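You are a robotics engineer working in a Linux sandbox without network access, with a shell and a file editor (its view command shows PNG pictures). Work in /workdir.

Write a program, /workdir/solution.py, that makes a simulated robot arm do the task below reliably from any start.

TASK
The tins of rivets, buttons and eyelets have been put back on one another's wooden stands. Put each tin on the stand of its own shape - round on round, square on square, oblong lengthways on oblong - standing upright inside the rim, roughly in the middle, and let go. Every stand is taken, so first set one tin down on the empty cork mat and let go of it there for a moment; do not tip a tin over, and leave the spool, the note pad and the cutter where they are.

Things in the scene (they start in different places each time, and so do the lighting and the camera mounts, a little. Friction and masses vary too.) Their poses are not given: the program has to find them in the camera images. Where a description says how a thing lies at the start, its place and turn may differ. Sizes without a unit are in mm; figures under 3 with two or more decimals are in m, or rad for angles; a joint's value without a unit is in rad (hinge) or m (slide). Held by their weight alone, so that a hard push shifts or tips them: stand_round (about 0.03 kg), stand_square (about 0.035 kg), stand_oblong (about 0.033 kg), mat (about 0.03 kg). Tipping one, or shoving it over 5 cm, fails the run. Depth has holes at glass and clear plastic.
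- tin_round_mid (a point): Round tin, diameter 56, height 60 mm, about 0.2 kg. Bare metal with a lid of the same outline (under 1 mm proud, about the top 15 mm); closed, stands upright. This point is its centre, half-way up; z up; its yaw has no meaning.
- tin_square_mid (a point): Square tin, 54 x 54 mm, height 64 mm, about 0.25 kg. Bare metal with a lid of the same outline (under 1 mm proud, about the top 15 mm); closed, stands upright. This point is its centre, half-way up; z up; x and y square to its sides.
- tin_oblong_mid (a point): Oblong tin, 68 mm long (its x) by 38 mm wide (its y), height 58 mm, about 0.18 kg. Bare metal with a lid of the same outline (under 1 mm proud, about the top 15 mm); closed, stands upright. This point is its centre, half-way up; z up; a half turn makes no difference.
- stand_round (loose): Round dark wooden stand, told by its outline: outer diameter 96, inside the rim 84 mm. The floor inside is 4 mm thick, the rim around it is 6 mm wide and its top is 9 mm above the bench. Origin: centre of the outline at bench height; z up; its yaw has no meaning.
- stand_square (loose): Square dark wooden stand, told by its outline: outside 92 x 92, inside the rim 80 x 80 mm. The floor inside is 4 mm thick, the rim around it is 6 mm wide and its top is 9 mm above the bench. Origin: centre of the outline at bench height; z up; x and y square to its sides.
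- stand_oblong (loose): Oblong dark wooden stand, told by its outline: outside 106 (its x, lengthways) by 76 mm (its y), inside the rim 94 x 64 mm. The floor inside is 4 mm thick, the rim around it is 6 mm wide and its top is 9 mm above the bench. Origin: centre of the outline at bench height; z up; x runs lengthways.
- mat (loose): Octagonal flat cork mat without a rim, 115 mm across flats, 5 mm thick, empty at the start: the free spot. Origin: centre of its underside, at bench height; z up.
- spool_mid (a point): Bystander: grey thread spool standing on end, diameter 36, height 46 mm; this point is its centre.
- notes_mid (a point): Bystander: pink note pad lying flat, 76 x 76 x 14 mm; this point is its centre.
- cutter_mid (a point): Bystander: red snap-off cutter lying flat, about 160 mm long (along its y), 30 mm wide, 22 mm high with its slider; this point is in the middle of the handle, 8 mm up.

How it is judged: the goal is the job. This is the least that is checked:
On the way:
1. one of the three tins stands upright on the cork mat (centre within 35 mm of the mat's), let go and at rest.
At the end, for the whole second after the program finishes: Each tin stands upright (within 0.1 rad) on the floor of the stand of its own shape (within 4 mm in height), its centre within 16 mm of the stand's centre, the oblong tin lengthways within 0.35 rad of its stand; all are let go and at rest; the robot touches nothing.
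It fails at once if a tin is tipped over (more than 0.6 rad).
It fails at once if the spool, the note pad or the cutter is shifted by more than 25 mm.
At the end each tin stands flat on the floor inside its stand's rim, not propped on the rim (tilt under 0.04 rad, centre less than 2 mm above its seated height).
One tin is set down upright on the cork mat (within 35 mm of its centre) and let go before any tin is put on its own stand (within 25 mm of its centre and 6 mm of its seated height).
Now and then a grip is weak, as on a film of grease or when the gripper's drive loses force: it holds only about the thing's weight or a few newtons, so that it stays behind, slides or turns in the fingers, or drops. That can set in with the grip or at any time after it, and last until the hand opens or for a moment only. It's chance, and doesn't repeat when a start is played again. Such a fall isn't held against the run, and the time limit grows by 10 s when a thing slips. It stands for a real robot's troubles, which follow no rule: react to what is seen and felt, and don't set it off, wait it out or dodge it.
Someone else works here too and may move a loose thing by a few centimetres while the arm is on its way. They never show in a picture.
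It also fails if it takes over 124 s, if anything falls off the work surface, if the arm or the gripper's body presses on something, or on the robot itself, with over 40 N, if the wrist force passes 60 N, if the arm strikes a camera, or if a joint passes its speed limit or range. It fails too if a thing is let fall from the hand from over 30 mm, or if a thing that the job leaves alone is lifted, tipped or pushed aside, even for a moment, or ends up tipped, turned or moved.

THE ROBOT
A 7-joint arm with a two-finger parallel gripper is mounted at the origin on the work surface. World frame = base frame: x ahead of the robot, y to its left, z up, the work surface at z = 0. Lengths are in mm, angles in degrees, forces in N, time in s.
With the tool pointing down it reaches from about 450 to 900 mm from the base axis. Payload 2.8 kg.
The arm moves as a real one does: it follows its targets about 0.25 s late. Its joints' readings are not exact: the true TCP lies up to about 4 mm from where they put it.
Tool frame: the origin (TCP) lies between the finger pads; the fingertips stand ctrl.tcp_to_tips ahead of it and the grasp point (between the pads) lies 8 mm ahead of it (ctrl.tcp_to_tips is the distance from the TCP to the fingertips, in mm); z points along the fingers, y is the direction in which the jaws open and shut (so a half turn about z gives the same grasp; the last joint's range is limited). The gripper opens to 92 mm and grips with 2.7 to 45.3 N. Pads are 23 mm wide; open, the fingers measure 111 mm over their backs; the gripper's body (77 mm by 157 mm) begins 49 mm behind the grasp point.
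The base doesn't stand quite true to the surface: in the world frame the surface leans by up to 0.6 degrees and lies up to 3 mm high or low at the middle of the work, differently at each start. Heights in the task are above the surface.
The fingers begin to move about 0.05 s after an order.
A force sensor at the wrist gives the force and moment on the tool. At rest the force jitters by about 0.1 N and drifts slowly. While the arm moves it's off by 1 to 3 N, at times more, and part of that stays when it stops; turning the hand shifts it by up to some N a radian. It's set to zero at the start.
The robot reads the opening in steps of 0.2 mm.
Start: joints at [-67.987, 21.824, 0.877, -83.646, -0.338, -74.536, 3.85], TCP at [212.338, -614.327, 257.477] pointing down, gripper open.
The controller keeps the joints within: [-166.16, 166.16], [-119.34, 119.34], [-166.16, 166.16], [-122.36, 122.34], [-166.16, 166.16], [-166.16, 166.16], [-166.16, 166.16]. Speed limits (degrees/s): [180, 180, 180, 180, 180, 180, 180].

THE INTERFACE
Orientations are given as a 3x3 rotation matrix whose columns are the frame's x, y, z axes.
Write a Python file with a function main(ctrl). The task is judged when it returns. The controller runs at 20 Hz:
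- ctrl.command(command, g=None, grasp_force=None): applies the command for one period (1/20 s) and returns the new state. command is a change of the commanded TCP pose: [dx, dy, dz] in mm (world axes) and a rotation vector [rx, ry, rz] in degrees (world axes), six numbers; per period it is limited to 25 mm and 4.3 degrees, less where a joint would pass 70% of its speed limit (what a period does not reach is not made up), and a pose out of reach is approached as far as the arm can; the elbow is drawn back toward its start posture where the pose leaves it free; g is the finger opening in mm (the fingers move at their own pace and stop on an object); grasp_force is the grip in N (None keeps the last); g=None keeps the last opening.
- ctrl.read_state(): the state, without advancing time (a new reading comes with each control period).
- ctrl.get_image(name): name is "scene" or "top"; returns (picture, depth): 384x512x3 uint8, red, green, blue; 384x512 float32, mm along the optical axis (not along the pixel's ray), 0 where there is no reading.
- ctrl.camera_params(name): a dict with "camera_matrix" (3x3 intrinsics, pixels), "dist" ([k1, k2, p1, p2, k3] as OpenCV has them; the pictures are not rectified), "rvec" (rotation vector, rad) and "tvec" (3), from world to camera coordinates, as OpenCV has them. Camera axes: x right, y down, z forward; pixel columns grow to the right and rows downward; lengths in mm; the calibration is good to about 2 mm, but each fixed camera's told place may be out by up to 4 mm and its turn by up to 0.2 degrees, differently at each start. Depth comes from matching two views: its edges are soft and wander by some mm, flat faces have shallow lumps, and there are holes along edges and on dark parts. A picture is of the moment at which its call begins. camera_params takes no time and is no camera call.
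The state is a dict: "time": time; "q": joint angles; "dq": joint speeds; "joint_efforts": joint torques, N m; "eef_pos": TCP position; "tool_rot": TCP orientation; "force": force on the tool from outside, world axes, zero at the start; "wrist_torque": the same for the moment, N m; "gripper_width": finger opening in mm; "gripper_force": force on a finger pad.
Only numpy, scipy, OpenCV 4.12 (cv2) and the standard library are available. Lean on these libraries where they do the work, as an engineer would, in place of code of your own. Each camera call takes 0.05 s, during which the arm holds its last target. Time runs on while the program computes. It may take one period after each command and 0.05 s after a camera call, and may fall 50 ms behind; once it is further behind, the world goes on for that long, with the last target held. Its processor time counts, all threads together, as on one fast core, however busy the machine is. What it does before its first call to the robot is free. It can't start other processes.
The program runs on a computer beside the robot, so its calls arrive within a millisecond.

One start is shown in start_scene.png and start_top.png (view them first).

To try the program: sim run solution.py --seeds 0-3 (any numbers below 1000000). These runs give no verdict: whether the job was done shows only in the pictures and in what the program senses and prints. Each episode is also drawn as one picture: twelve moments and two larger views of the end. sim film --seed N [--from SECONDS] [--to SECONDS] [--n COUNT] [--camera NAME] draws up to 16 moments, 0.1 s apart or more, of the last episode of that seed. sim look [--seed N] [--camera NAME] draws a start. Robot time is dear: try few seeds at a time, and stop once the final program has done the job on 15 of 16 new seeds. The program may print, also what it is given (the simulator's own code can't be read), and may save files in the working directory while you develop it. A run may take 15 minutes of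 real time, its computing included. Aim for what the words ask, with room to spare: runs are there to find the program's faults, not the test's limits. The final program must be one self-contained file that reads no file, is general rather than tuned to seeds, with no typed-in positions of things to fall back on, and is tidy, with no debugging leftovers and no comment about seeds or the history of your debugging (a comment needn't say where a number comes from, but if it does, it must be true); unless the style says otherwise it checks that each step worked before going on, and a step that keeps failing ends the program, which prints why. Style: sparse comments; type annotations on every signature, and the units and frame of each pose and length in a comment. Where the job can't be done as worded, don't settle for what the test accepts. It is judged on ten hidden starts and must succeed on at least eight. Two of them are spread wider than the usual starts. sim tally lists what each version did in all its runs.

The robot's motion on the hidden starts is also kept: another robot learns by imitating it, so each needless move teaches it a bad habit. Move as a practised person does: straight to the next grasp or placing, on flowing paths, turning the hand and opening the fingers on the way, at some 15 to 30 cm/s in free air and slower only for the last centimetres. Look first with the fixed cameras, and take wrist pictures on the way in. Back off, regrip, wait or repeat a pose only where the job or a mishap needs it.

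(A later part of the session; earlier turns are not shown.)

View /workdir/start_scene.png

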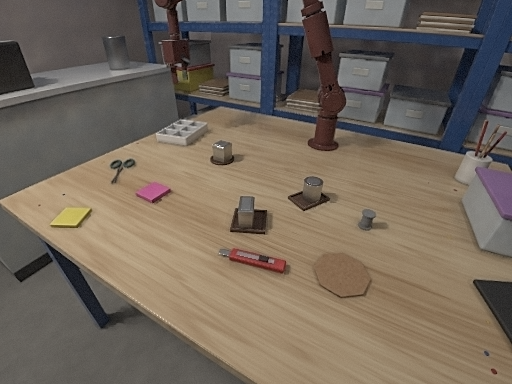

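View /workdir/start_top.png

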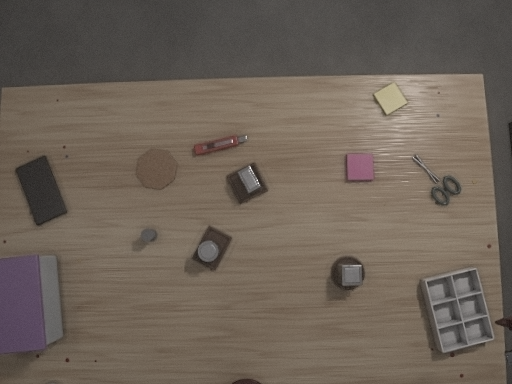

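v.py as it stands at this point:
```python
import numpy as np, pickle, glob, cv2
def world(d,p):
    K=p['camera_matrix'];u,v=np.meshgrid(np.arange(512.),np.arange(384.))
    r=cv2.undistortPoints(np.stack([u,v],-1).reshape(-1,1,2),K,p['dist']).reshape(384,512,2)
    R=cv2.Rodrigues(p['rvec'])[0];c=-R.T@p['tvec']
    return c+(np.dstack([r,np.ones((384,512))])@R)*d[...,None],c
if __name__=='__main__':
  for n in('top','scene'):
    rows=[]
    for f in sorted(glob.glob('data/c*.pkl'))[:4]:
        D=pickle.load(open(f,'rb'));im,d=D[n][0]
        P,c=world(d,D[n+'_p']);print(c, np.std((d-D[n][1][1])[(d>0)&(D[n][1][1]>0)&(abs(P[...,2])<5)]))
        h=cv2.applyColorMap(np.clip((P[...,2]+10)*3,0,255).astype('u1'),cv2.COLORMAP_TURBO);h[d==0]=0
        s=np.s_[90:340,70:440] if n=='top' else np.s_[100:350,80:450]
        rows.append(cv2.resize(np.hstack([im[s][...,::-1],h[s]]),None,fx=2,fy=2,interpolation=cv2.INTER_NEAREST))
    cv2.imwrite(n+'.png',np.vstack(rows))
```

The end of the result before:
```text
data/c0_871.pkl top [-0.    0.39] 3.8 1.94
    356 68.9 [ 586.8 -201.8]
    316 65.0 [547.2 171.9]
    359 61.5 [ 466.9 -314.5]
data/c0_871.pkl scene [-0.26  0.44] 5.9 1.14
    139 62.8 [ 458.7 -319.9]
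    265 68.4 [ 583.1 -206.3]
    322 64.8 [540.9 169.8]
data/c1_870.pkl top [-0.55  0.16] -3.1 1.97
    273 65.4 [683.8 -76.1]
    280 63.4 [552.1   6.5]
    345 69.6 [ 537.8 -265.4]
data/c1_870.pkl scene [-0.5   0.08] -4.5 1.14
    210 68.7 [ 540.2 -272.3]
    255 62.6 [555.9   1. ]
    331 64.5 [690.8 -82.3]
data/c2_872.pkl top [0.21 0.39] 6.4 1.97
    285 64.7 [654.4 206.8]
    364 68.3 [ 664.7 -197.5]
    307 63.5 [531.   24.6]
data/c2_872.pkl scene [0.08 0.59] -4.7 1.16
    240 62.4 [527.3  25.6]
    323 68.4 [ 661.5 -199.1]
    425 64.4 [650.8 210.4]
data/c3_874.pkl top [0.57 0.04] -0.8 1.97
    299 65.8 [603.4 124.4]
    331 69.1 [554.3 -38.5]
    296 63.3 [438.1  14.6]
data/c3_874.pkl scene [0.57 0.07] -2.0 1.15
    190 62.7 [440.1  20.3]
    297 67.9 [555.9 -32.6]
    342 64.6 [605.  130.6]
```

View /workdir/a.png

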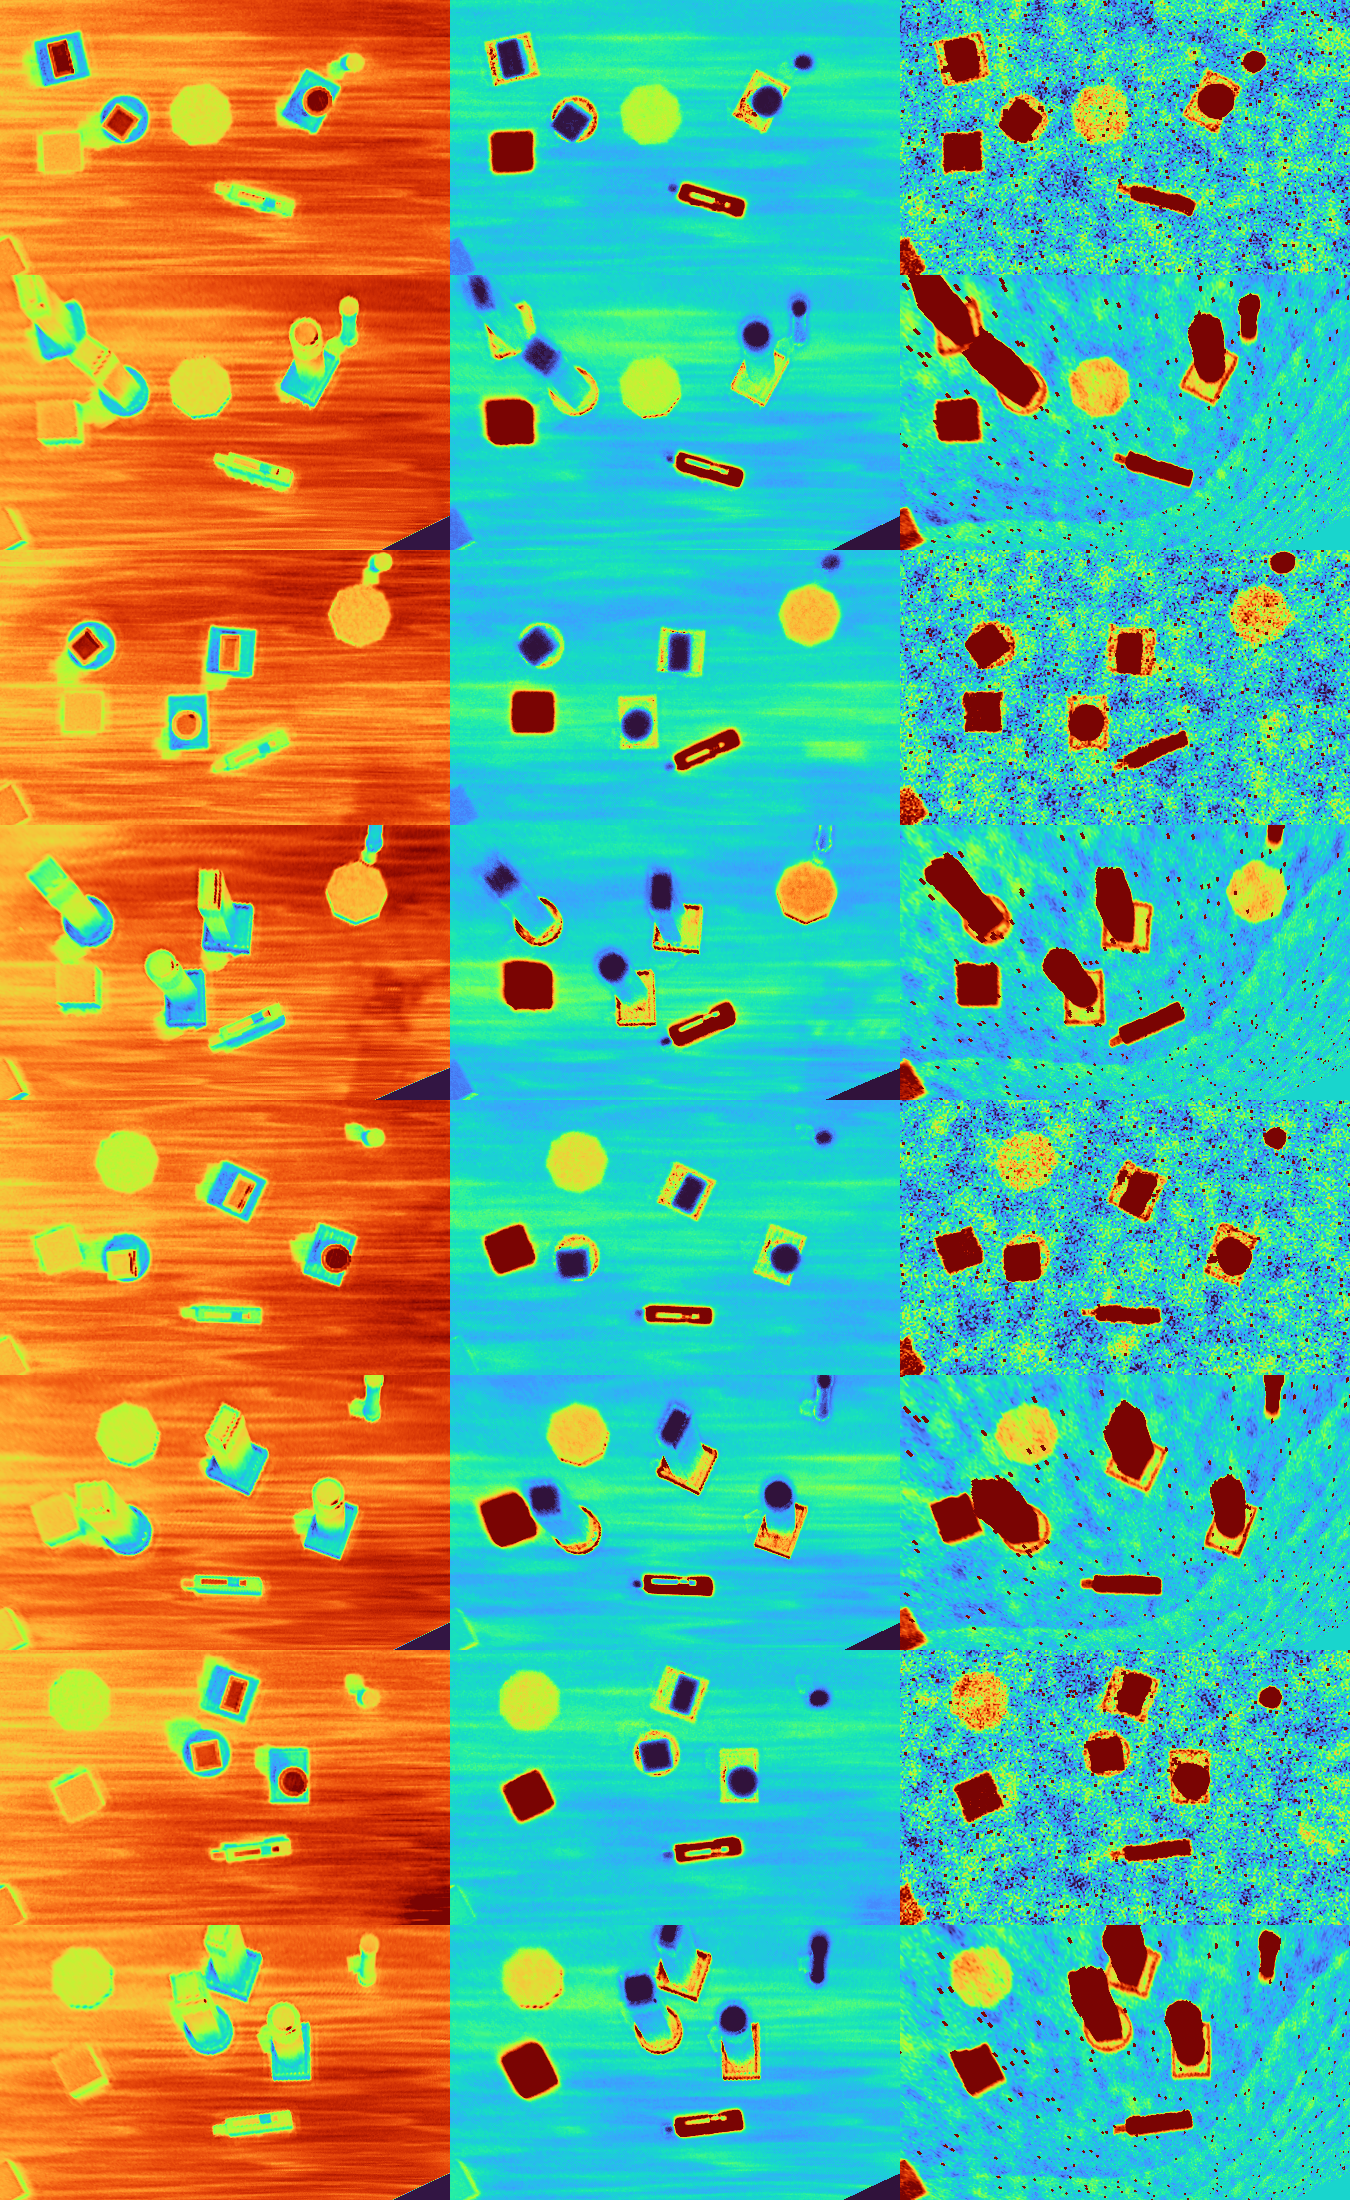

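```bash
cd /workdir; cat > probe.py <<'E'
import numpy as np, pickle
from scipy.spatial.transform import Rotation as Ro
def main(ctrl):
    s=ctrl.read_state();p=s['eef_pos'].copy();R=Ro.from_matrix(s['tool_rot']);log=[];ims=[]
    def step(q,Rq,g=None,f=None):
        nonlocal p,R
        s=ctrl.command(np.r_[q-p,(Rq*R.inv()).as_rotvec(degrees=True)],g,f);p=q;R=Rq;log.append((p,s));return s
    def go(q,yaw,T,g=None,f=None):
        p0,R0=p,R;Rq=Ro.from_euler('z',yaw,degrees=True)*Ro.from_euler('x',180,degrees=True);rv=(Rq*R0.inv()).as_rotvec();n=int(T*20)
        for i in range(1,n+1):
            u=i/n;u=u*u*(3-2*u);step(p0+(np.array(q)-p0)*u,Ro.from_rotvec(rv*u)*R0,g,f)
    def snap(): ims.append((ctrl.read_state(),ctrl.get_image('scene'),ctrl.get_image('top')))
    snap()
    go([554,3,150],0,3.2);snap();go([554,3,150],0,.6);snap()
    go([554,3,48],0,1);go([554,3,48],0,.5);snap();go([554,3,48],0,1,0,20);snap()
    go([554,3,98],0,.6);go([554,3,98],0,.6);snap();go([554,3,98],-60,1);go([554,3,98],-60,.5);snap();go([554,3,98],0,1)
    go([554,3,56],0,.6)
    for i in range(20):
        s=step(p-[0,0,1],R)
        if s['force'][2]>6:break
    go(p,0,.5);go(p,0,.7,80);go([554,3,130],0,.8)
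    pickle.dump((log,ims,ctrl.camera_params('scene'),ctrl.camera_params('top')),open('/workdir/probe.pkl','wb'))
    for p,s in log: print('%.2f'%s['time'],p.round(1),s['eef_pos'].round(1),s['force'].round(1),s['wrist_torque'].round(2),round(s['gripper_width'],1),round(s['gripper_force'],1),s['q'][[0,6]].round())
E
sim run probe.py --seeds 1 | awk 'NR<12||NR%2==0'|cut -c1-150
cat > v3.py <<'E'
from v import *
log,ims,ps,pt=pickle.load(open('probe.pkl','rb'));rows=[]
for s,(im,d),(it,dt) in ims[1:]:
    P,c=world(d,ps);h=cv2.applyColorMap(np.clip((P[...,2]+10)*1.3,0,255).astype('u1'),cv2.COLORMAP_TURBO);h[d==0]=0
    sl=np.s_[100:230,200:330]
    rows.append(cv2.resize(np.vstack([im[sl][...,::-1],h[sl],it[150:280,180:310,::-1]]),None,fx=2.5,fy=2.5,interpolation=0))
cv2.imwrite('a.png',np.hstack(rows))
E
python3 v3.py
```

View /workdir/a.png

```text
seed 1: ran (15.44 s, 0.09 s of it while the program computed)
  peaks (forces smoothed over 0.04 s; joint_speed as a share of its limit): {'wrist_N': 25.3, 'joint_speed': 0.43}
  printed:
    0.15 [ 213.1 -612.7  255.9] [ 212.8 -613.1  256. ] [0.1 0.  0. ] [ 0.   -0.01 -0.  ] 91.6 0.0 [-68.   4.]
    0.20 [ 213.8 -611.3  255.7] [ 212.8 -613.1  256.1] [-0.  -0.1 -0.1] [-0.  0. -0.] 91.6 0.0 [-68.   4.]
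    0.25 [ 215.  -609.2  255.3] [ 212.8 -613.1  256.2] [ 0.   0.  -0.4] [-0.   -0.01 -0.  ] 91.6 0.0 [-68.   4.]
    0.30 [ 216.6 -606.2  254.8] [ 212.8 -613.   256.6] [-0.1 -0.1  0.1] [-0.02  0.    0.  ] 91.6 0.0 [-68.   4.]
    0.35 [ 218.7 -602.4  254.2] [ 213.1 -612.5  256.9] [-0.   0.1  0.3] [-0.01  0.01  0.01] 91.6 0.0 [-68.   4.]
    0.40 [ 221.2 -597.9  253.4] [ 213.7 -611.3  256.8] [ 0.1 -0.1  0.3] [-0.02  0.01  0.01] 91.6 0.0 [-68.   4.]
    0.45 [ 224.2 -592.6  252.5] [ 214.5 -609.4  256.6] [-0.2  0.   0.3] [-0.02  0.   -0.  ] 91.6 0.0 [-68.   4.]
    0.50 [ 227.5 -586.6  251.5] [ 215.7 -606.9  256.1] [-0.1  0.3  0.4] [-0.01  0.01  0.01] 91.6 0.0 [-68.   4.]
    0.55 [ 231.2 -580.   250.3] [ 217.2 -603.6  255.6] [0.  0.4 0.4] [-0.01  0.02  0.  ] 91.6 0.0 [-67.   4.]
    0.65 [ 239.6 -564.8  247.7] [ 222.4 -594.9  254.2] [ 0.   0.1 -0.5] [-0.01  0.01  0.  ] 91.6 0.0 [-67.   3.]
    0.75 [ 249.3 -547.2  244.7] [ 229.4 -583.2  252.2] [ 0.2  0.4 -1.2] [-0.01 -0.    0.  ] 91.6 0.0 [-66.   3.]
    0.85 [ 260.3 -527.4  241.3] [ 237.8 -569.1  249.9] [-0.4 -0.4 -0.2] [-0.01  0.    0.  ] 91.6 0.0 [-65.   3.]
    0.95 [ 272.2 -505.8  237.6] [ 247.3 -552.6  247.2] [0.2 0.1 0. ] [-0.01 -0.01  0.01] 91.6 0.0 [-64.   2.]
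    1.05 [ 285.2 -482.4  233.5] [ 257.9 -534.   244.1] [-0.6 -0.2  0.7] [-0.  0.  0.] 91.6 0.0 [-62.   2.]
    1.15 [ 298.9 -457.6  229.3] [ 269.7 -513.3  240.6] [-0.8 -0.4 -1.1] [-0.    0.    0.01] 91.6 0.0 [-61.   2.]
    1.25 [ 313.3 -431.6  224.8] [ 282.4 -490.9  236.8] [0.2 0.1 0.2] [-0. -0.  0.] 91.6 0.0 [-59.   1.]
    1.35 [ 328.3 -404.5  220.1] [ 296.  -466.9  232.8] [0.1 0.2 0.4] [ 0.   -0.    0.02] 91.6 0.0 [-57.   1.]
    1.45 [ 343.7 -376.7  215.3] [ 310.2 -441.6  228.5] [ 1.4  1.  -0.4] [ 0.   -0.01  0.01] 91.6 0.0 [-55.   1.]
    1.55 [ 359.5 -348.2  210.4] [ 325.1 -415.2  224. ] [0.1 0.9 0.1] [ 0.   -0.01  0.02] 91.6 0.0 [-53.   1.]
    1.65 [ 375.4 -319.5  205.5] [ 340.4 -387.9  219.3] [-0.3  1.6 -0.4] [ 0.01 -0.02  0.01] 91.6 0.0 [-50.   1.]
    1.75 [ 391.4 -290.6  200.5] [ 356.  -360.   214.5] [-0.1  0.8 -0.5] [ 0.01 -0.01  0.01] 91.6 0.0 [-48.   2.]
    1.85 [ 407.3 -261.9  195.6] [ 371.7 -331.7  209.6] [0.9 1.  1.9] [ 0.01 -0.01  0.01] 91.6 0.0 [-45.   2.]
    1.95 [ 423.1 -233.4  190.7] [ 387.5 -303.2  204.6] [ 1.5  1.2 -0.6] [ 0.01 -0.01  0.02] 91.6 0.0 [-43.   3.]
    2.05 [ 438.5 -205.6  185.9] [ 403.3 -274.7  199.7] [0.4 0.8 0.2] [ 0.02 -0.02  0.01] 91.6 0.0 [-40.   3.]
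    2.15 [ 453.5 -178.5  181.2] [ 418.9 -246.4  194.8] [ 0.8  2.  -0.4] [ 0.02 -0.01  0.01] 91.6 0.0 [-37.   4.]
    2.25 [ 467.9 -152.5  176.8] [ 434.2 -218.6  191. ] [ 1.7  1.2 -0.4] [ 0.02 -0.01  0.02] 91.6 0.0 [-35.   5.]
    2.35 [ 481.6 -127.7  172.5] [ 449.3 -190.8  186.9] [0.6 1.2 0.5] [ 0.02 -0.02  0.02] 91.6 0.0 [-32.   6.]
    2.45 [ 494.6 -104.3  168.5] [ 463.6 -163.7  182.3] [0.5 0.1 0.3] [ 0.03 -0.02  0.02] 91.6 0.0 [-29.   6.]
    2.55 [506.6 -82.7 164.7] [ 475.3 -138.4  176.6] [ 0.4  1.4 -0.8] [ 0.04 -0.01  0.02] 91.6 0.0 [-27.   7.]
    2.65 [517.5 -62.9 161.3] [ 487.5 -114.7  172.3] [0.8 1.3 0.7] [ 0.03 -0.01  0.02] 91.6 0.0 [-24.   8.]
    2.75 [527.2 -45.3 158.3] [499.8 -92.6 168.6] [0.6 0.9 1.1] [ 0.03 -0.02  0.02] 91.6 0.0 [-22.   8.]
    2.85 [535.7 -30.1 155.7] [510.7 -72.2 165.2] [1.  1.  0.1] [ 0.03 -0.02  0.02] 91.6 0.0 [-20.   9.]
    2.95 [542.6 -17.5 153.5] [520.5 -53.9 162.1] [-0.4  0.8  0.2] [ 0.04 -0.02  0.02] 91.6 0.0 [-18.   9.]
    3.05 [548.1  -7.7 151.8] [529.  -37.8 159.3] [ 0.4  0.5 -0.6] [ 0.05 -0.02  0.02] 91.6 0.0 [-16.   9.]
    3.15 [551.8  -0.9 150.7] [536.8 -24.4 157. ] [0.8 1.3 0.4] [ 0.04 -0.02  0.03] 91.6 0.0 [-15.   9.]
    3.25 [553.8   2.6 150.1] [543.4 -13.2 155. ] [ 1.1  2.  -0.6] [ 0.05 -0.03  0.02] 91.6 0.0 [-13.   9.]
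    3.45 [554.   3. 150.] [550.6  -2.4 152.4] [0.5 1.5 0.3] [ 0.04 -0.02  0.02] 91.6 0.0 [-11.   9.]
    3.55 [554.   3. 150.] [552.   -0.6 151.9] [ 0.8  1.7 -0.3] [ 0.04 -0.02  0.02] 91.6 0.0 [-11.   9.]
    3.65 [554.   3. 150.] [ 5.528e+02 -1.000e-01  1.517e+02] [ 0.6  1.3 -0.3] [ 0.04 -0.02  0.02] 91.6 0.0 [-10.   9.]
    3.75 [554.   3. 150.] [553.   -0.6 151.6] [ 0.9  1.5 -0.3] [ 0.03 -0.01  0.03] 91.6 0.0 [-10.   9.]
    3.85 [554.   3. 150.] [553.1  -1.3 151.5] [ 0.5  1.6 -0.3] [ 0.03 -0.02  0.02] 91.6 0.0 [-9.  9.]
    3.95 [554.   3. 150.] [553.3  -1.6 151.5] [ 0.4  1.2 -0.1] [ 0.03 -0.02  0.03] 91.6 0.0 [-9.  9.]
    4.15 [554.    3.  149.3] [553.5   0.8 151.5] [ 0.6  1.2 -0. ] [ 0.03 -0.01  0.02] 91.6 0.0 [-8.  8.]
    4.25 [554.    3.  143.8] [553.6   1.8 151.2] [ 0.4  1.  -0.1] [ 0.03 -0.01  0.02] 91.6 0.0 [-7.  8.]
    4.35 [554.    3.  134.1] [553.9   2.7 149.4] [0.2 1.3 0.3] [ 0.04 -0.    0.03] 91.6 0.0 [-7.  8.]
    4.45 [554.    3.  121.3] [555.3   3.6 145.4] [0.3 1.  0.8] [ 0.02 -0.01  0.02] 91.6 0.0 [-6.  8.]
    4.55 [554.    3.  106.6] [555.7   4.8 136.9] [1.2 1.5 0.8] [ 0.02 -0.01  0.02] 91.6 0.0 [-6.  8.]
    4.65 [554.    3.   91.4] [555.    4.3 125.2] [1.  0.7 0.4] [ 0.02 -0.01  0.02] 91.6 0.0 [-5.  8.]
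    4.75 [554.    3.   76.7] [554.4   3.2 111.8] [0.8 1.4 0.6] [ 0.02 -0.02  0.02] 91.6 0.0 [-5.  8.]
    4.85 [554.    3.   63.9] [554.2   2.5  97.6] [0.9 1.2 0.3] [ 0.02 -0.02  0.02] 91.6 0.0 [-4.  8.]
    4.95 [554.    3.   54.2] [554.    2.2  83.8] [ 0.1  0.7 -0.3] [ 0.03 -0.02  0.02] 91.6 0.0 [-4.  8.]
    5.05 [554.    3.   48.7] [553.8   2.   71.6] [-0.2  1.2 -0.2] [ 0.03 -0.02  0.02] 91.6 0.0 [-3.  8.]
    5.15 [554.   3.  48.] [553.6   1.9  62. ] [0.5 1.1 0.1] [ 0.04 -0.02  0.03] 91.6 0.0 [-3.  8.]
    5.25 [554.   3.  48.] [553.6   1.6  55.9] [ 0.3  1.6 -0.7] [ 0.03 -0.02  0.02] 91.6 0.0 [-2.  8.]
    5.35 [554.   3.  48.] [553.7   1.5  52.8] [ 0.4  0.9 -0. ] [ 0.03 -0.02  0.02] 91.6 0.0 [-2.  8.]
    5.45 [554.   3.  48.] [553.6   1.6  51.1] [0.4 1.  0. ] [ 0.03 -0.01  0.02] 91.6 0.0 [-2.  8.]
    5.55 [554.   3.  48.] [553.2   1.7  50.1] [0.6 1.2 0.2] [ 0.03 -0.02  0.03] 91.6 0.0 [-1.  8.]
    5.75 [554.   3.  48.] [552.1   1.7  48.8] [0.4 1.5 0.1] [ 0.03 -0.02  0.02] 91.6 0.0 [-1.  8.]
    5.85 [554.   3.  48.] [552.2   1.7  48.8] [0.3 1.2 0.1] [ 0.03 -0.02  0.02] 75.6 0.0 [-1.  7.]
    5.95 [554.   3.  48.] [552.8   1.7  49.1] [ 0.1  1.4 -0. ] [ 0.03 -0.02  0.02] 51.1 0.0 [-0.  7.]
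    6.05 [554.   3.  48.] [553.    1.6  49.2] [ 0.4  1.3 -0.3] [ 0.04 -0.    0.03] 38.3 19.7 [-0.  7.]
    6.15 [554.   3.  48.] [553.    1.6  49.2] [ 0.3  1.2 -0.5] [ 0.04 -0.    0.03] 38.3 19.7 [-0.  7.]
    6.25 [554.   3.  48.] [553.    1.6  49.2] [ 0.2  1.3 -0.7] [ 0.02 -0.01  0.03] 38.3 19.7 [0. 7.]
    6.35 [554.   3.  48.] [553.    1.6  49.2] [ 0.2  1.  -1.2] [ 0.01 -0.01  0.02] 38.3 19.7 [0. 7.]
    6.45 [554.   3.  48.] [553.    1.6  49.2] [ 0.2  1.1 -1.3] [ 0.01 -0.01  0.02] 38.3 19.7 [1. 7.]
    6.55 [554.   3.  48.] [553.    1.6  49.2] [ 0.3  1.2 -1.5] [ 0.01 -0.01  0.02] 38.3 19.7 [1. 7.]
    6.65 [554.   3.  48.] [553.1   1.7  49.2] [ 0.3  1.2 -1.7] [ 0.02 -0.    0.02] 38.3 19.7 [1. 7.]
    6.85 [554.   3.  49.] [553.2   1.8  49.2] [ 0.4  1.4 -2.1] [ 0.03 -0.01  0.03] 38.3 19.7 [1. 6.]
    6.95 [554.    3.   55.8] [553.3   1.9  49.5] [ 0.3  1.5 -2.2] [ 0.03 -0.    0.02] 38.3 19.7 [2. 6.]
    7.05 [554.    3.   66.8] [553.3   1.9  50.6] [ 0.9  1.2 -3.2] [ 0.03 -0.01  0.02] 38.3 19.7 [2. 6.]
    7.15 [554.    3.   79.2] [553.2   1.7  56.4] [ 0.2  1.9 -2.7] [0.03 0.   0.02] 38.3 19.7 [2. 6.]
    7.25 [554.    3.   90.2] [553.4   1.6  65.8] [ 0.2  1.1 -2.7] [ 0.03 -0.    0.02] 38.3 19.7 [2. 6.]
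    7.35 [554.   3.  97.] [553.8   1.7  76.6] [-0.3  0.8 -2.1] [ 0.03 -0.    0.02] 38.3 19.7 [2. 6.]
    7.45 [554.   3.  98.] [554.    1.8  86.3] [ 0.6  1.3 -1.5] [ 0.02 -0.    0.02] 38.3 19.7 [2. 6.]
    7.55 [554.   3.  98.] [553.9   2.   92.7] [ 0.2  0.9 -2.1] [0.03 0.   0.02] 38.3 19.7 [3. 5.]
    7.65 [554.   3.  98.] [553.7   2.2  96.1] [ 0.5  0.9 -2.2] [0.04 0.   0.02] 38.3 19.7 [3. 5.]
    7.75 [554.   3.  98.] [553.5   2.   97.7] [ 0.5  0.8 -1.9] [ 0.02 -0.01  0.02] 38.3 19.7 [3. 5.]
    7.85 [554.   3.  98.] [553.4   1.9  98.5] [ 0.4  1.4 -2.2] [ 0.03 -0.    0.03] 38.3 19.7 [3. 5.]
    7.95 [554.   3.  98.] [553.4   1.8  98.9] [ 0.7  1.1 -2.2] [ 0.03 -0.    0.01] 38.3 19.7 [3. 5.]
    8.15 [554.   3.  98.] [553.5   1.8  99.5] [ 0.6  1.2 -2. ] [ 0.03 -0.01  0.02] 38.3 19.7 [3. 5.]
    8.25 [554.   3.  98.] [553.5   1.8  99.7] [ 0.3  1.3 -2.3] [ 0.03 -0.01  0.02] 38.3 19.7 [4. 5.]
    8.35 [554.   3.  98.] [553.6   1.7 100.2] [ 0.1  1.1 -2.4] [0.02 0.   0.02] 38.3 19.7 [4. 6.]
    8.45 [554.   3.  98.] [553.8   1.7 101.1] [ 0.8  1.3 -2.5] [0.03 0.   0.03] 38.3 19.7 [4. 9.]
    8.55 [554.   3.  98.] [553.9   1.8 101.3] [ 0.2  1.4 -2.2] [ 0.02 -0.01  0.02] 38.3 19.7 [ 5. 14.]
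    8.65 [554.   3.  98.] [553.8   1.8 101.3] [ 0.2  1.  -2.4] [ 0.02 -0.    0.02] 38.3 19.7 [ 6. 20.]
    8.75 [554.   3.  98.] [553.8   1.9 101.3] [ 0.7  0.9 -2.3] [ 0.03 -0.01  0.02] 38.3 19.7 [ 7. 26.]
    8.85 [554.   3.  98.] [553.8   1.9 101.3] [ 0.6  0.3 -2.2] [ 0.02 -0.    0.01] 38.3 19.7 [ 8. 34.]
    8.95 [554.   3.  98.] [553.8   2.  101.3] [ 0.   0.7 -2.7] [ 0.02 -0.    0.02] 38.3 19.7 [10. 41.]
    9.05 [554.   3.  98.] [553.8   2.  101.3] [ 0.9  0.5 -2.5] [ 0.02 -0.01  0.01] 38.3 19.7 [11. 48.]
    9.15 [554.   3.  98.] [553.9   2.1 101.3] [ 0.5  0.4 -1.9] [ 0.02 -0.    0.  ] 38.3 19.7 [11. 53.]
    9.25 [554.   3.  98.] [553.9   2.1 101.3] [ 0.6  0.5 -2.2] [0.02 0.   0.  ] 38.3 19.7 [12. 57.]
    9.35 [554.   3.  98.] [553.9   2.1 101.3] [ 0.1  0.2 -2.2] [0.02 0.   0.  ] 38.3 19.7 [12. 59.]
    9.45 [554.   3.  98.] [553.8   2.1 101. ] [ 0.1  0.3 -2.3] [ 0.02 -0.   -0.01] 38.3 19.7 [12. 60.]
    9.55 [554.   3.  98.] [553.8   2.  100.6] [ 0.4  0.6 -2.2] [ 0.03 -0.    0.  ] 38.3 19.7 [12. 60.]
    9.75 [554.   3.  98.] [554.1   2.  100.2] [ 0.3  0.4 -1.9] [ 0.02 -0.    0.01] 38.3 19.7 [12. 61.]
    9.85 [554.   3.  98.] [554.3   2.1 100.1] [ 0.   0.2 -2. ] [0.02 0.   0.  ] 38.3 19.7 [11. 61.]
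    9.95 [554.   3.  98.] [554.7   2.1  99.7] [ 0.2  0.2 -2.3] [ 0.02 -0.    0.01] 38.3 19.7 [11. 60.]
    10.05 [554.   3.  98.] [554.5   2.   98.6] [ 1.   0.6 -1.8] [ 0.02 -0.    0.01] 38.3 19.7 [11. 57.]
    10.15 [554.   3.  98.] [554.4   1.9  98.2] [ 0.5  0.3 -1.5] [ 0.02 -0.01  0.  ] 38.3 19.7 [10. 52.]
    10.25 [554.   3.  98.] [554.4   1.9  98.1] [ 0.6  0.5 -1.8] [ 0.02 -0.01  0.01] 38.3 19.7 [ 9. 47.]
    10.35 [554.   3.  98.] [554.4   1.9  98.1] [ 0.7  0.2 -1.9] [ 0.02 -0.01  0.01] 38.3 19.7 [ 8. 40.]
    10.45 [554.   3.  98.] [554.4   1.8  98.1] [ 0.5  0.9 -1.3] [ 0.02 -0.01  0.02] 38.3 19.7 [ 6. 32.]
    10.55 [554.   3.  98.] [554.4   1.8  98.1] [ 0.5  0.3 -2.7] [ 0.03 -0.01  0.03] 38.3 19.7 [ 5. 25.]
    10.65 [554.   3.  98.] [554.4   1.8  98.1] [ 0.6  1.  -2.5] [ 0.04 -0.01  0.03] 38.3 19.7 [ 4. 18.]
    10.75 [554.    3.   97.2] [554.4   1.7  98.1] [ 0.5  1.3 -2.6] [ 0.03 -0.01  0.02] 38.3 19.7 [ 4. 13.]
    10.85 [554.    3.   91.4] [554.5   1.7  97.9] [ 0.1  1.7 -1.7] [ 0.03 -0.01  0.03] 38.3 19.7 [3. 9.]
    10.95 [554.    3.   82.2] [554.7   1.7  96.9] [ 0.5  1.5 -1.6] [ 0.03 -0.    0.02] 38.3 19.7 [3. 7.]
    11.05 [554.    3.   71.8] [554.9   1.7  92.9] [ 0.1  1.3 -1.4] [ 0.03 -0.02  0.02] 38.3 19.7 [3. 6.]
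    11.15 [554.    3.   62.6] [554.4   1.8  85.3] [ 0.7  0.9 -2.3] [ 0.01 -0.01  0.02] 38.3 19.7 [3. 6.]
    11.25 [554.    3.   56.8] [553.9   1.9  76.5] [ 0.8  1.4 -2. ] [ 0.03 -0.    0.02] 38.3 19.7 [3. 5.]
    11.35 [554.   3.  55.] [553.6   1.6  68.5] [ 0.8  1.8 -2.6] [ 0.03 -0.    0.03] 38.3 19.7 [3. 5.]
    11.45 [554.   3.  53.] [553.5   1.4  62.9] [ 0.6  0.9 -2.5] [ 0.02 -0.01  0.02] 38.3 19.7 [3. 5.]
    11.55 [554.   3.  51.] [553.6   1.5  59.1] [ 0.5  1.2 -2. ] [ 0.03 -0.01  0.02] 38.3 19.7 [3. 5.]
    11.65 [554.   3.  49.] [553.6   1.7  56.2] [ 0.4  0.9 -2.3] [ 0.03 -0.01  0.02] 38.3 19.7 [4. 5.]
    11.75 [554.   3.  47.] [553.6   1.8  53.7] [ 0.5  1.3 -2.3] [ 0.03 -0.01  0.02] 38.3 19.7 [4. 5.]
    11.85 [554.   3.  45.] [553.6   1.8  51.5] [ 0.2  0.9 -1.8] [ 0.03 -0.01  0.02] 38.3 19.7 [4. 5.]
    11.95 [554.   3.  43.] [553.6   1.8  49.4] [ 0.6  1.  -2. ] [ 0.02 -0.01  0.03] 38.3 19.7 [4. 5.]
    12.05 [554.   3.  41.] [553.6   1.8  49. ] [-1.2  1.9 11.5] [0.2  0.3  0.02] 38.3 19.7 [4. 5.]
    12.15 [554.   3.  41.] [553.6   1.8  48.9] [-4.8  2.5 20.5] [0.32 0.93 0.02] 38.3 19.7 [4. 5.]
    12.25 [554.   3.  41.] [554.5   1.6  48.9] [-4.6  2.4 22.4] [0.35 0.96 0.03] 38.3 19.7 [4. 5.]
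    12.35 [554.   3.  41.] [554.9   1.5  48.9] [-4.8  2.  23.9] [0.37 1.02 0.02] 38.3 19.7 [4. 5.]
    12.45 [554.   3.  41.] [555.2   1.5  48.9] [-5.1  2.1 24.8] [0.39 1.06 0.02] 38.3 19.7 [4. 5.]
    12.55 [554.   3.  41.] [555.3   1.5  48.8] [-5.1  2.2 25.1] [0.4  1.07 0.03] 38.3 19.7 [5. 5.]
    12.65 [554.   3.  41.] [556.4   1.8  45.9] [ 0.8  1.8 -0.2] [ 0.07 -0.03  0.02] 43.9 0.0 [5. 5.]
    12.75 [554.   3.  41.] [553.4   1.5  43.4] [0.  1.  0.1] [ 0.03 -0.01  0.02] 66.2 0.0 [5. 5.]
    12.85 [554.   3.  41.] [553.3   1.6  42.6] [0.6 1.4 0.1] [ 0.03 -0.02  0.02] 78.3 0.0 [5. 5.]
    12.95 [554.   3.  41.] [553.4   1.6  42.3] [0.5 1.4 0.3] [ 0.02 -0.02  0.02] 79.8 0.0 [5. 4.]
    13.05 [554.   3.  41.] [553.4   1.7  42.2] [0.4 1.2 0.2] [ 0.03 -0.01  0.02] 80.0 0.0 [5. 4.]
    13.15 [554.   3.  41.] [553.3   1.7  42.1] [0.4 1.2 0.1] [ 0.03 -0.01  0.02] 80.0 0.0 [5. 4.]
    13.25 [554.   3.  41.] [553.1   1.7  42.1] [0.6 1.3 0.2] [ 0.02 -0.02  0.01] 80.0 0.0 [5. 4.]
    13.35 [554.    3.   44.8] [553.    1.7  42.1] [0.6 1.3 0.2] [ 0.03 -0.01  0.02] 80.0 0.0 [5. 4.]
    13.45 [554.    3.   54.9] [552.9   1.7  42.1] [0.6 1.  0.1] [ 0.03 -0.02  0.02] 80.0 0.0 [5. 4.]
    13.55 [554.    3.   69.2] [551.8   1.6  45.7] [ 0.4  1.5 -0.3] [ 0.03 -0.01  0.02] 80.0 0.0 [5. 4.]
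    13.65 [554.    3.   85.5] [552.4   1.5  54.8] [ 1.   1.2 -0.7] [ 0.03 -0.01  0.03] 80.0 0.0 [5. 4.]
    13.75 [554.    3.  101.8] [553.5   1.6  67.7] [1.2 1.  0. ] [ 0.02 -0.02  0.02] 80.0 0.0 [5. 4.]
    13.85 [554.    3.  116.1] [553.9   1.7  82.4] [ 0.8  1.6 -0.9] [ 0.03 -0.01  0.02] 80.0 0.0 [6. 4.]
    13.95 [554.    3.  126.2] [554.2   1.8  97.4] [0.  1.5 0. ] [ 0.02 -0.01  0.02] 80.0 0.0 [6. 4.]
    14.05 [554.   3. 130.] [554.2   1.9 110.6] [0.6 0.7 0.8] [ 0.02 -0.02  0.02] 80.0 0.0 [6. 4.]
1 run
```

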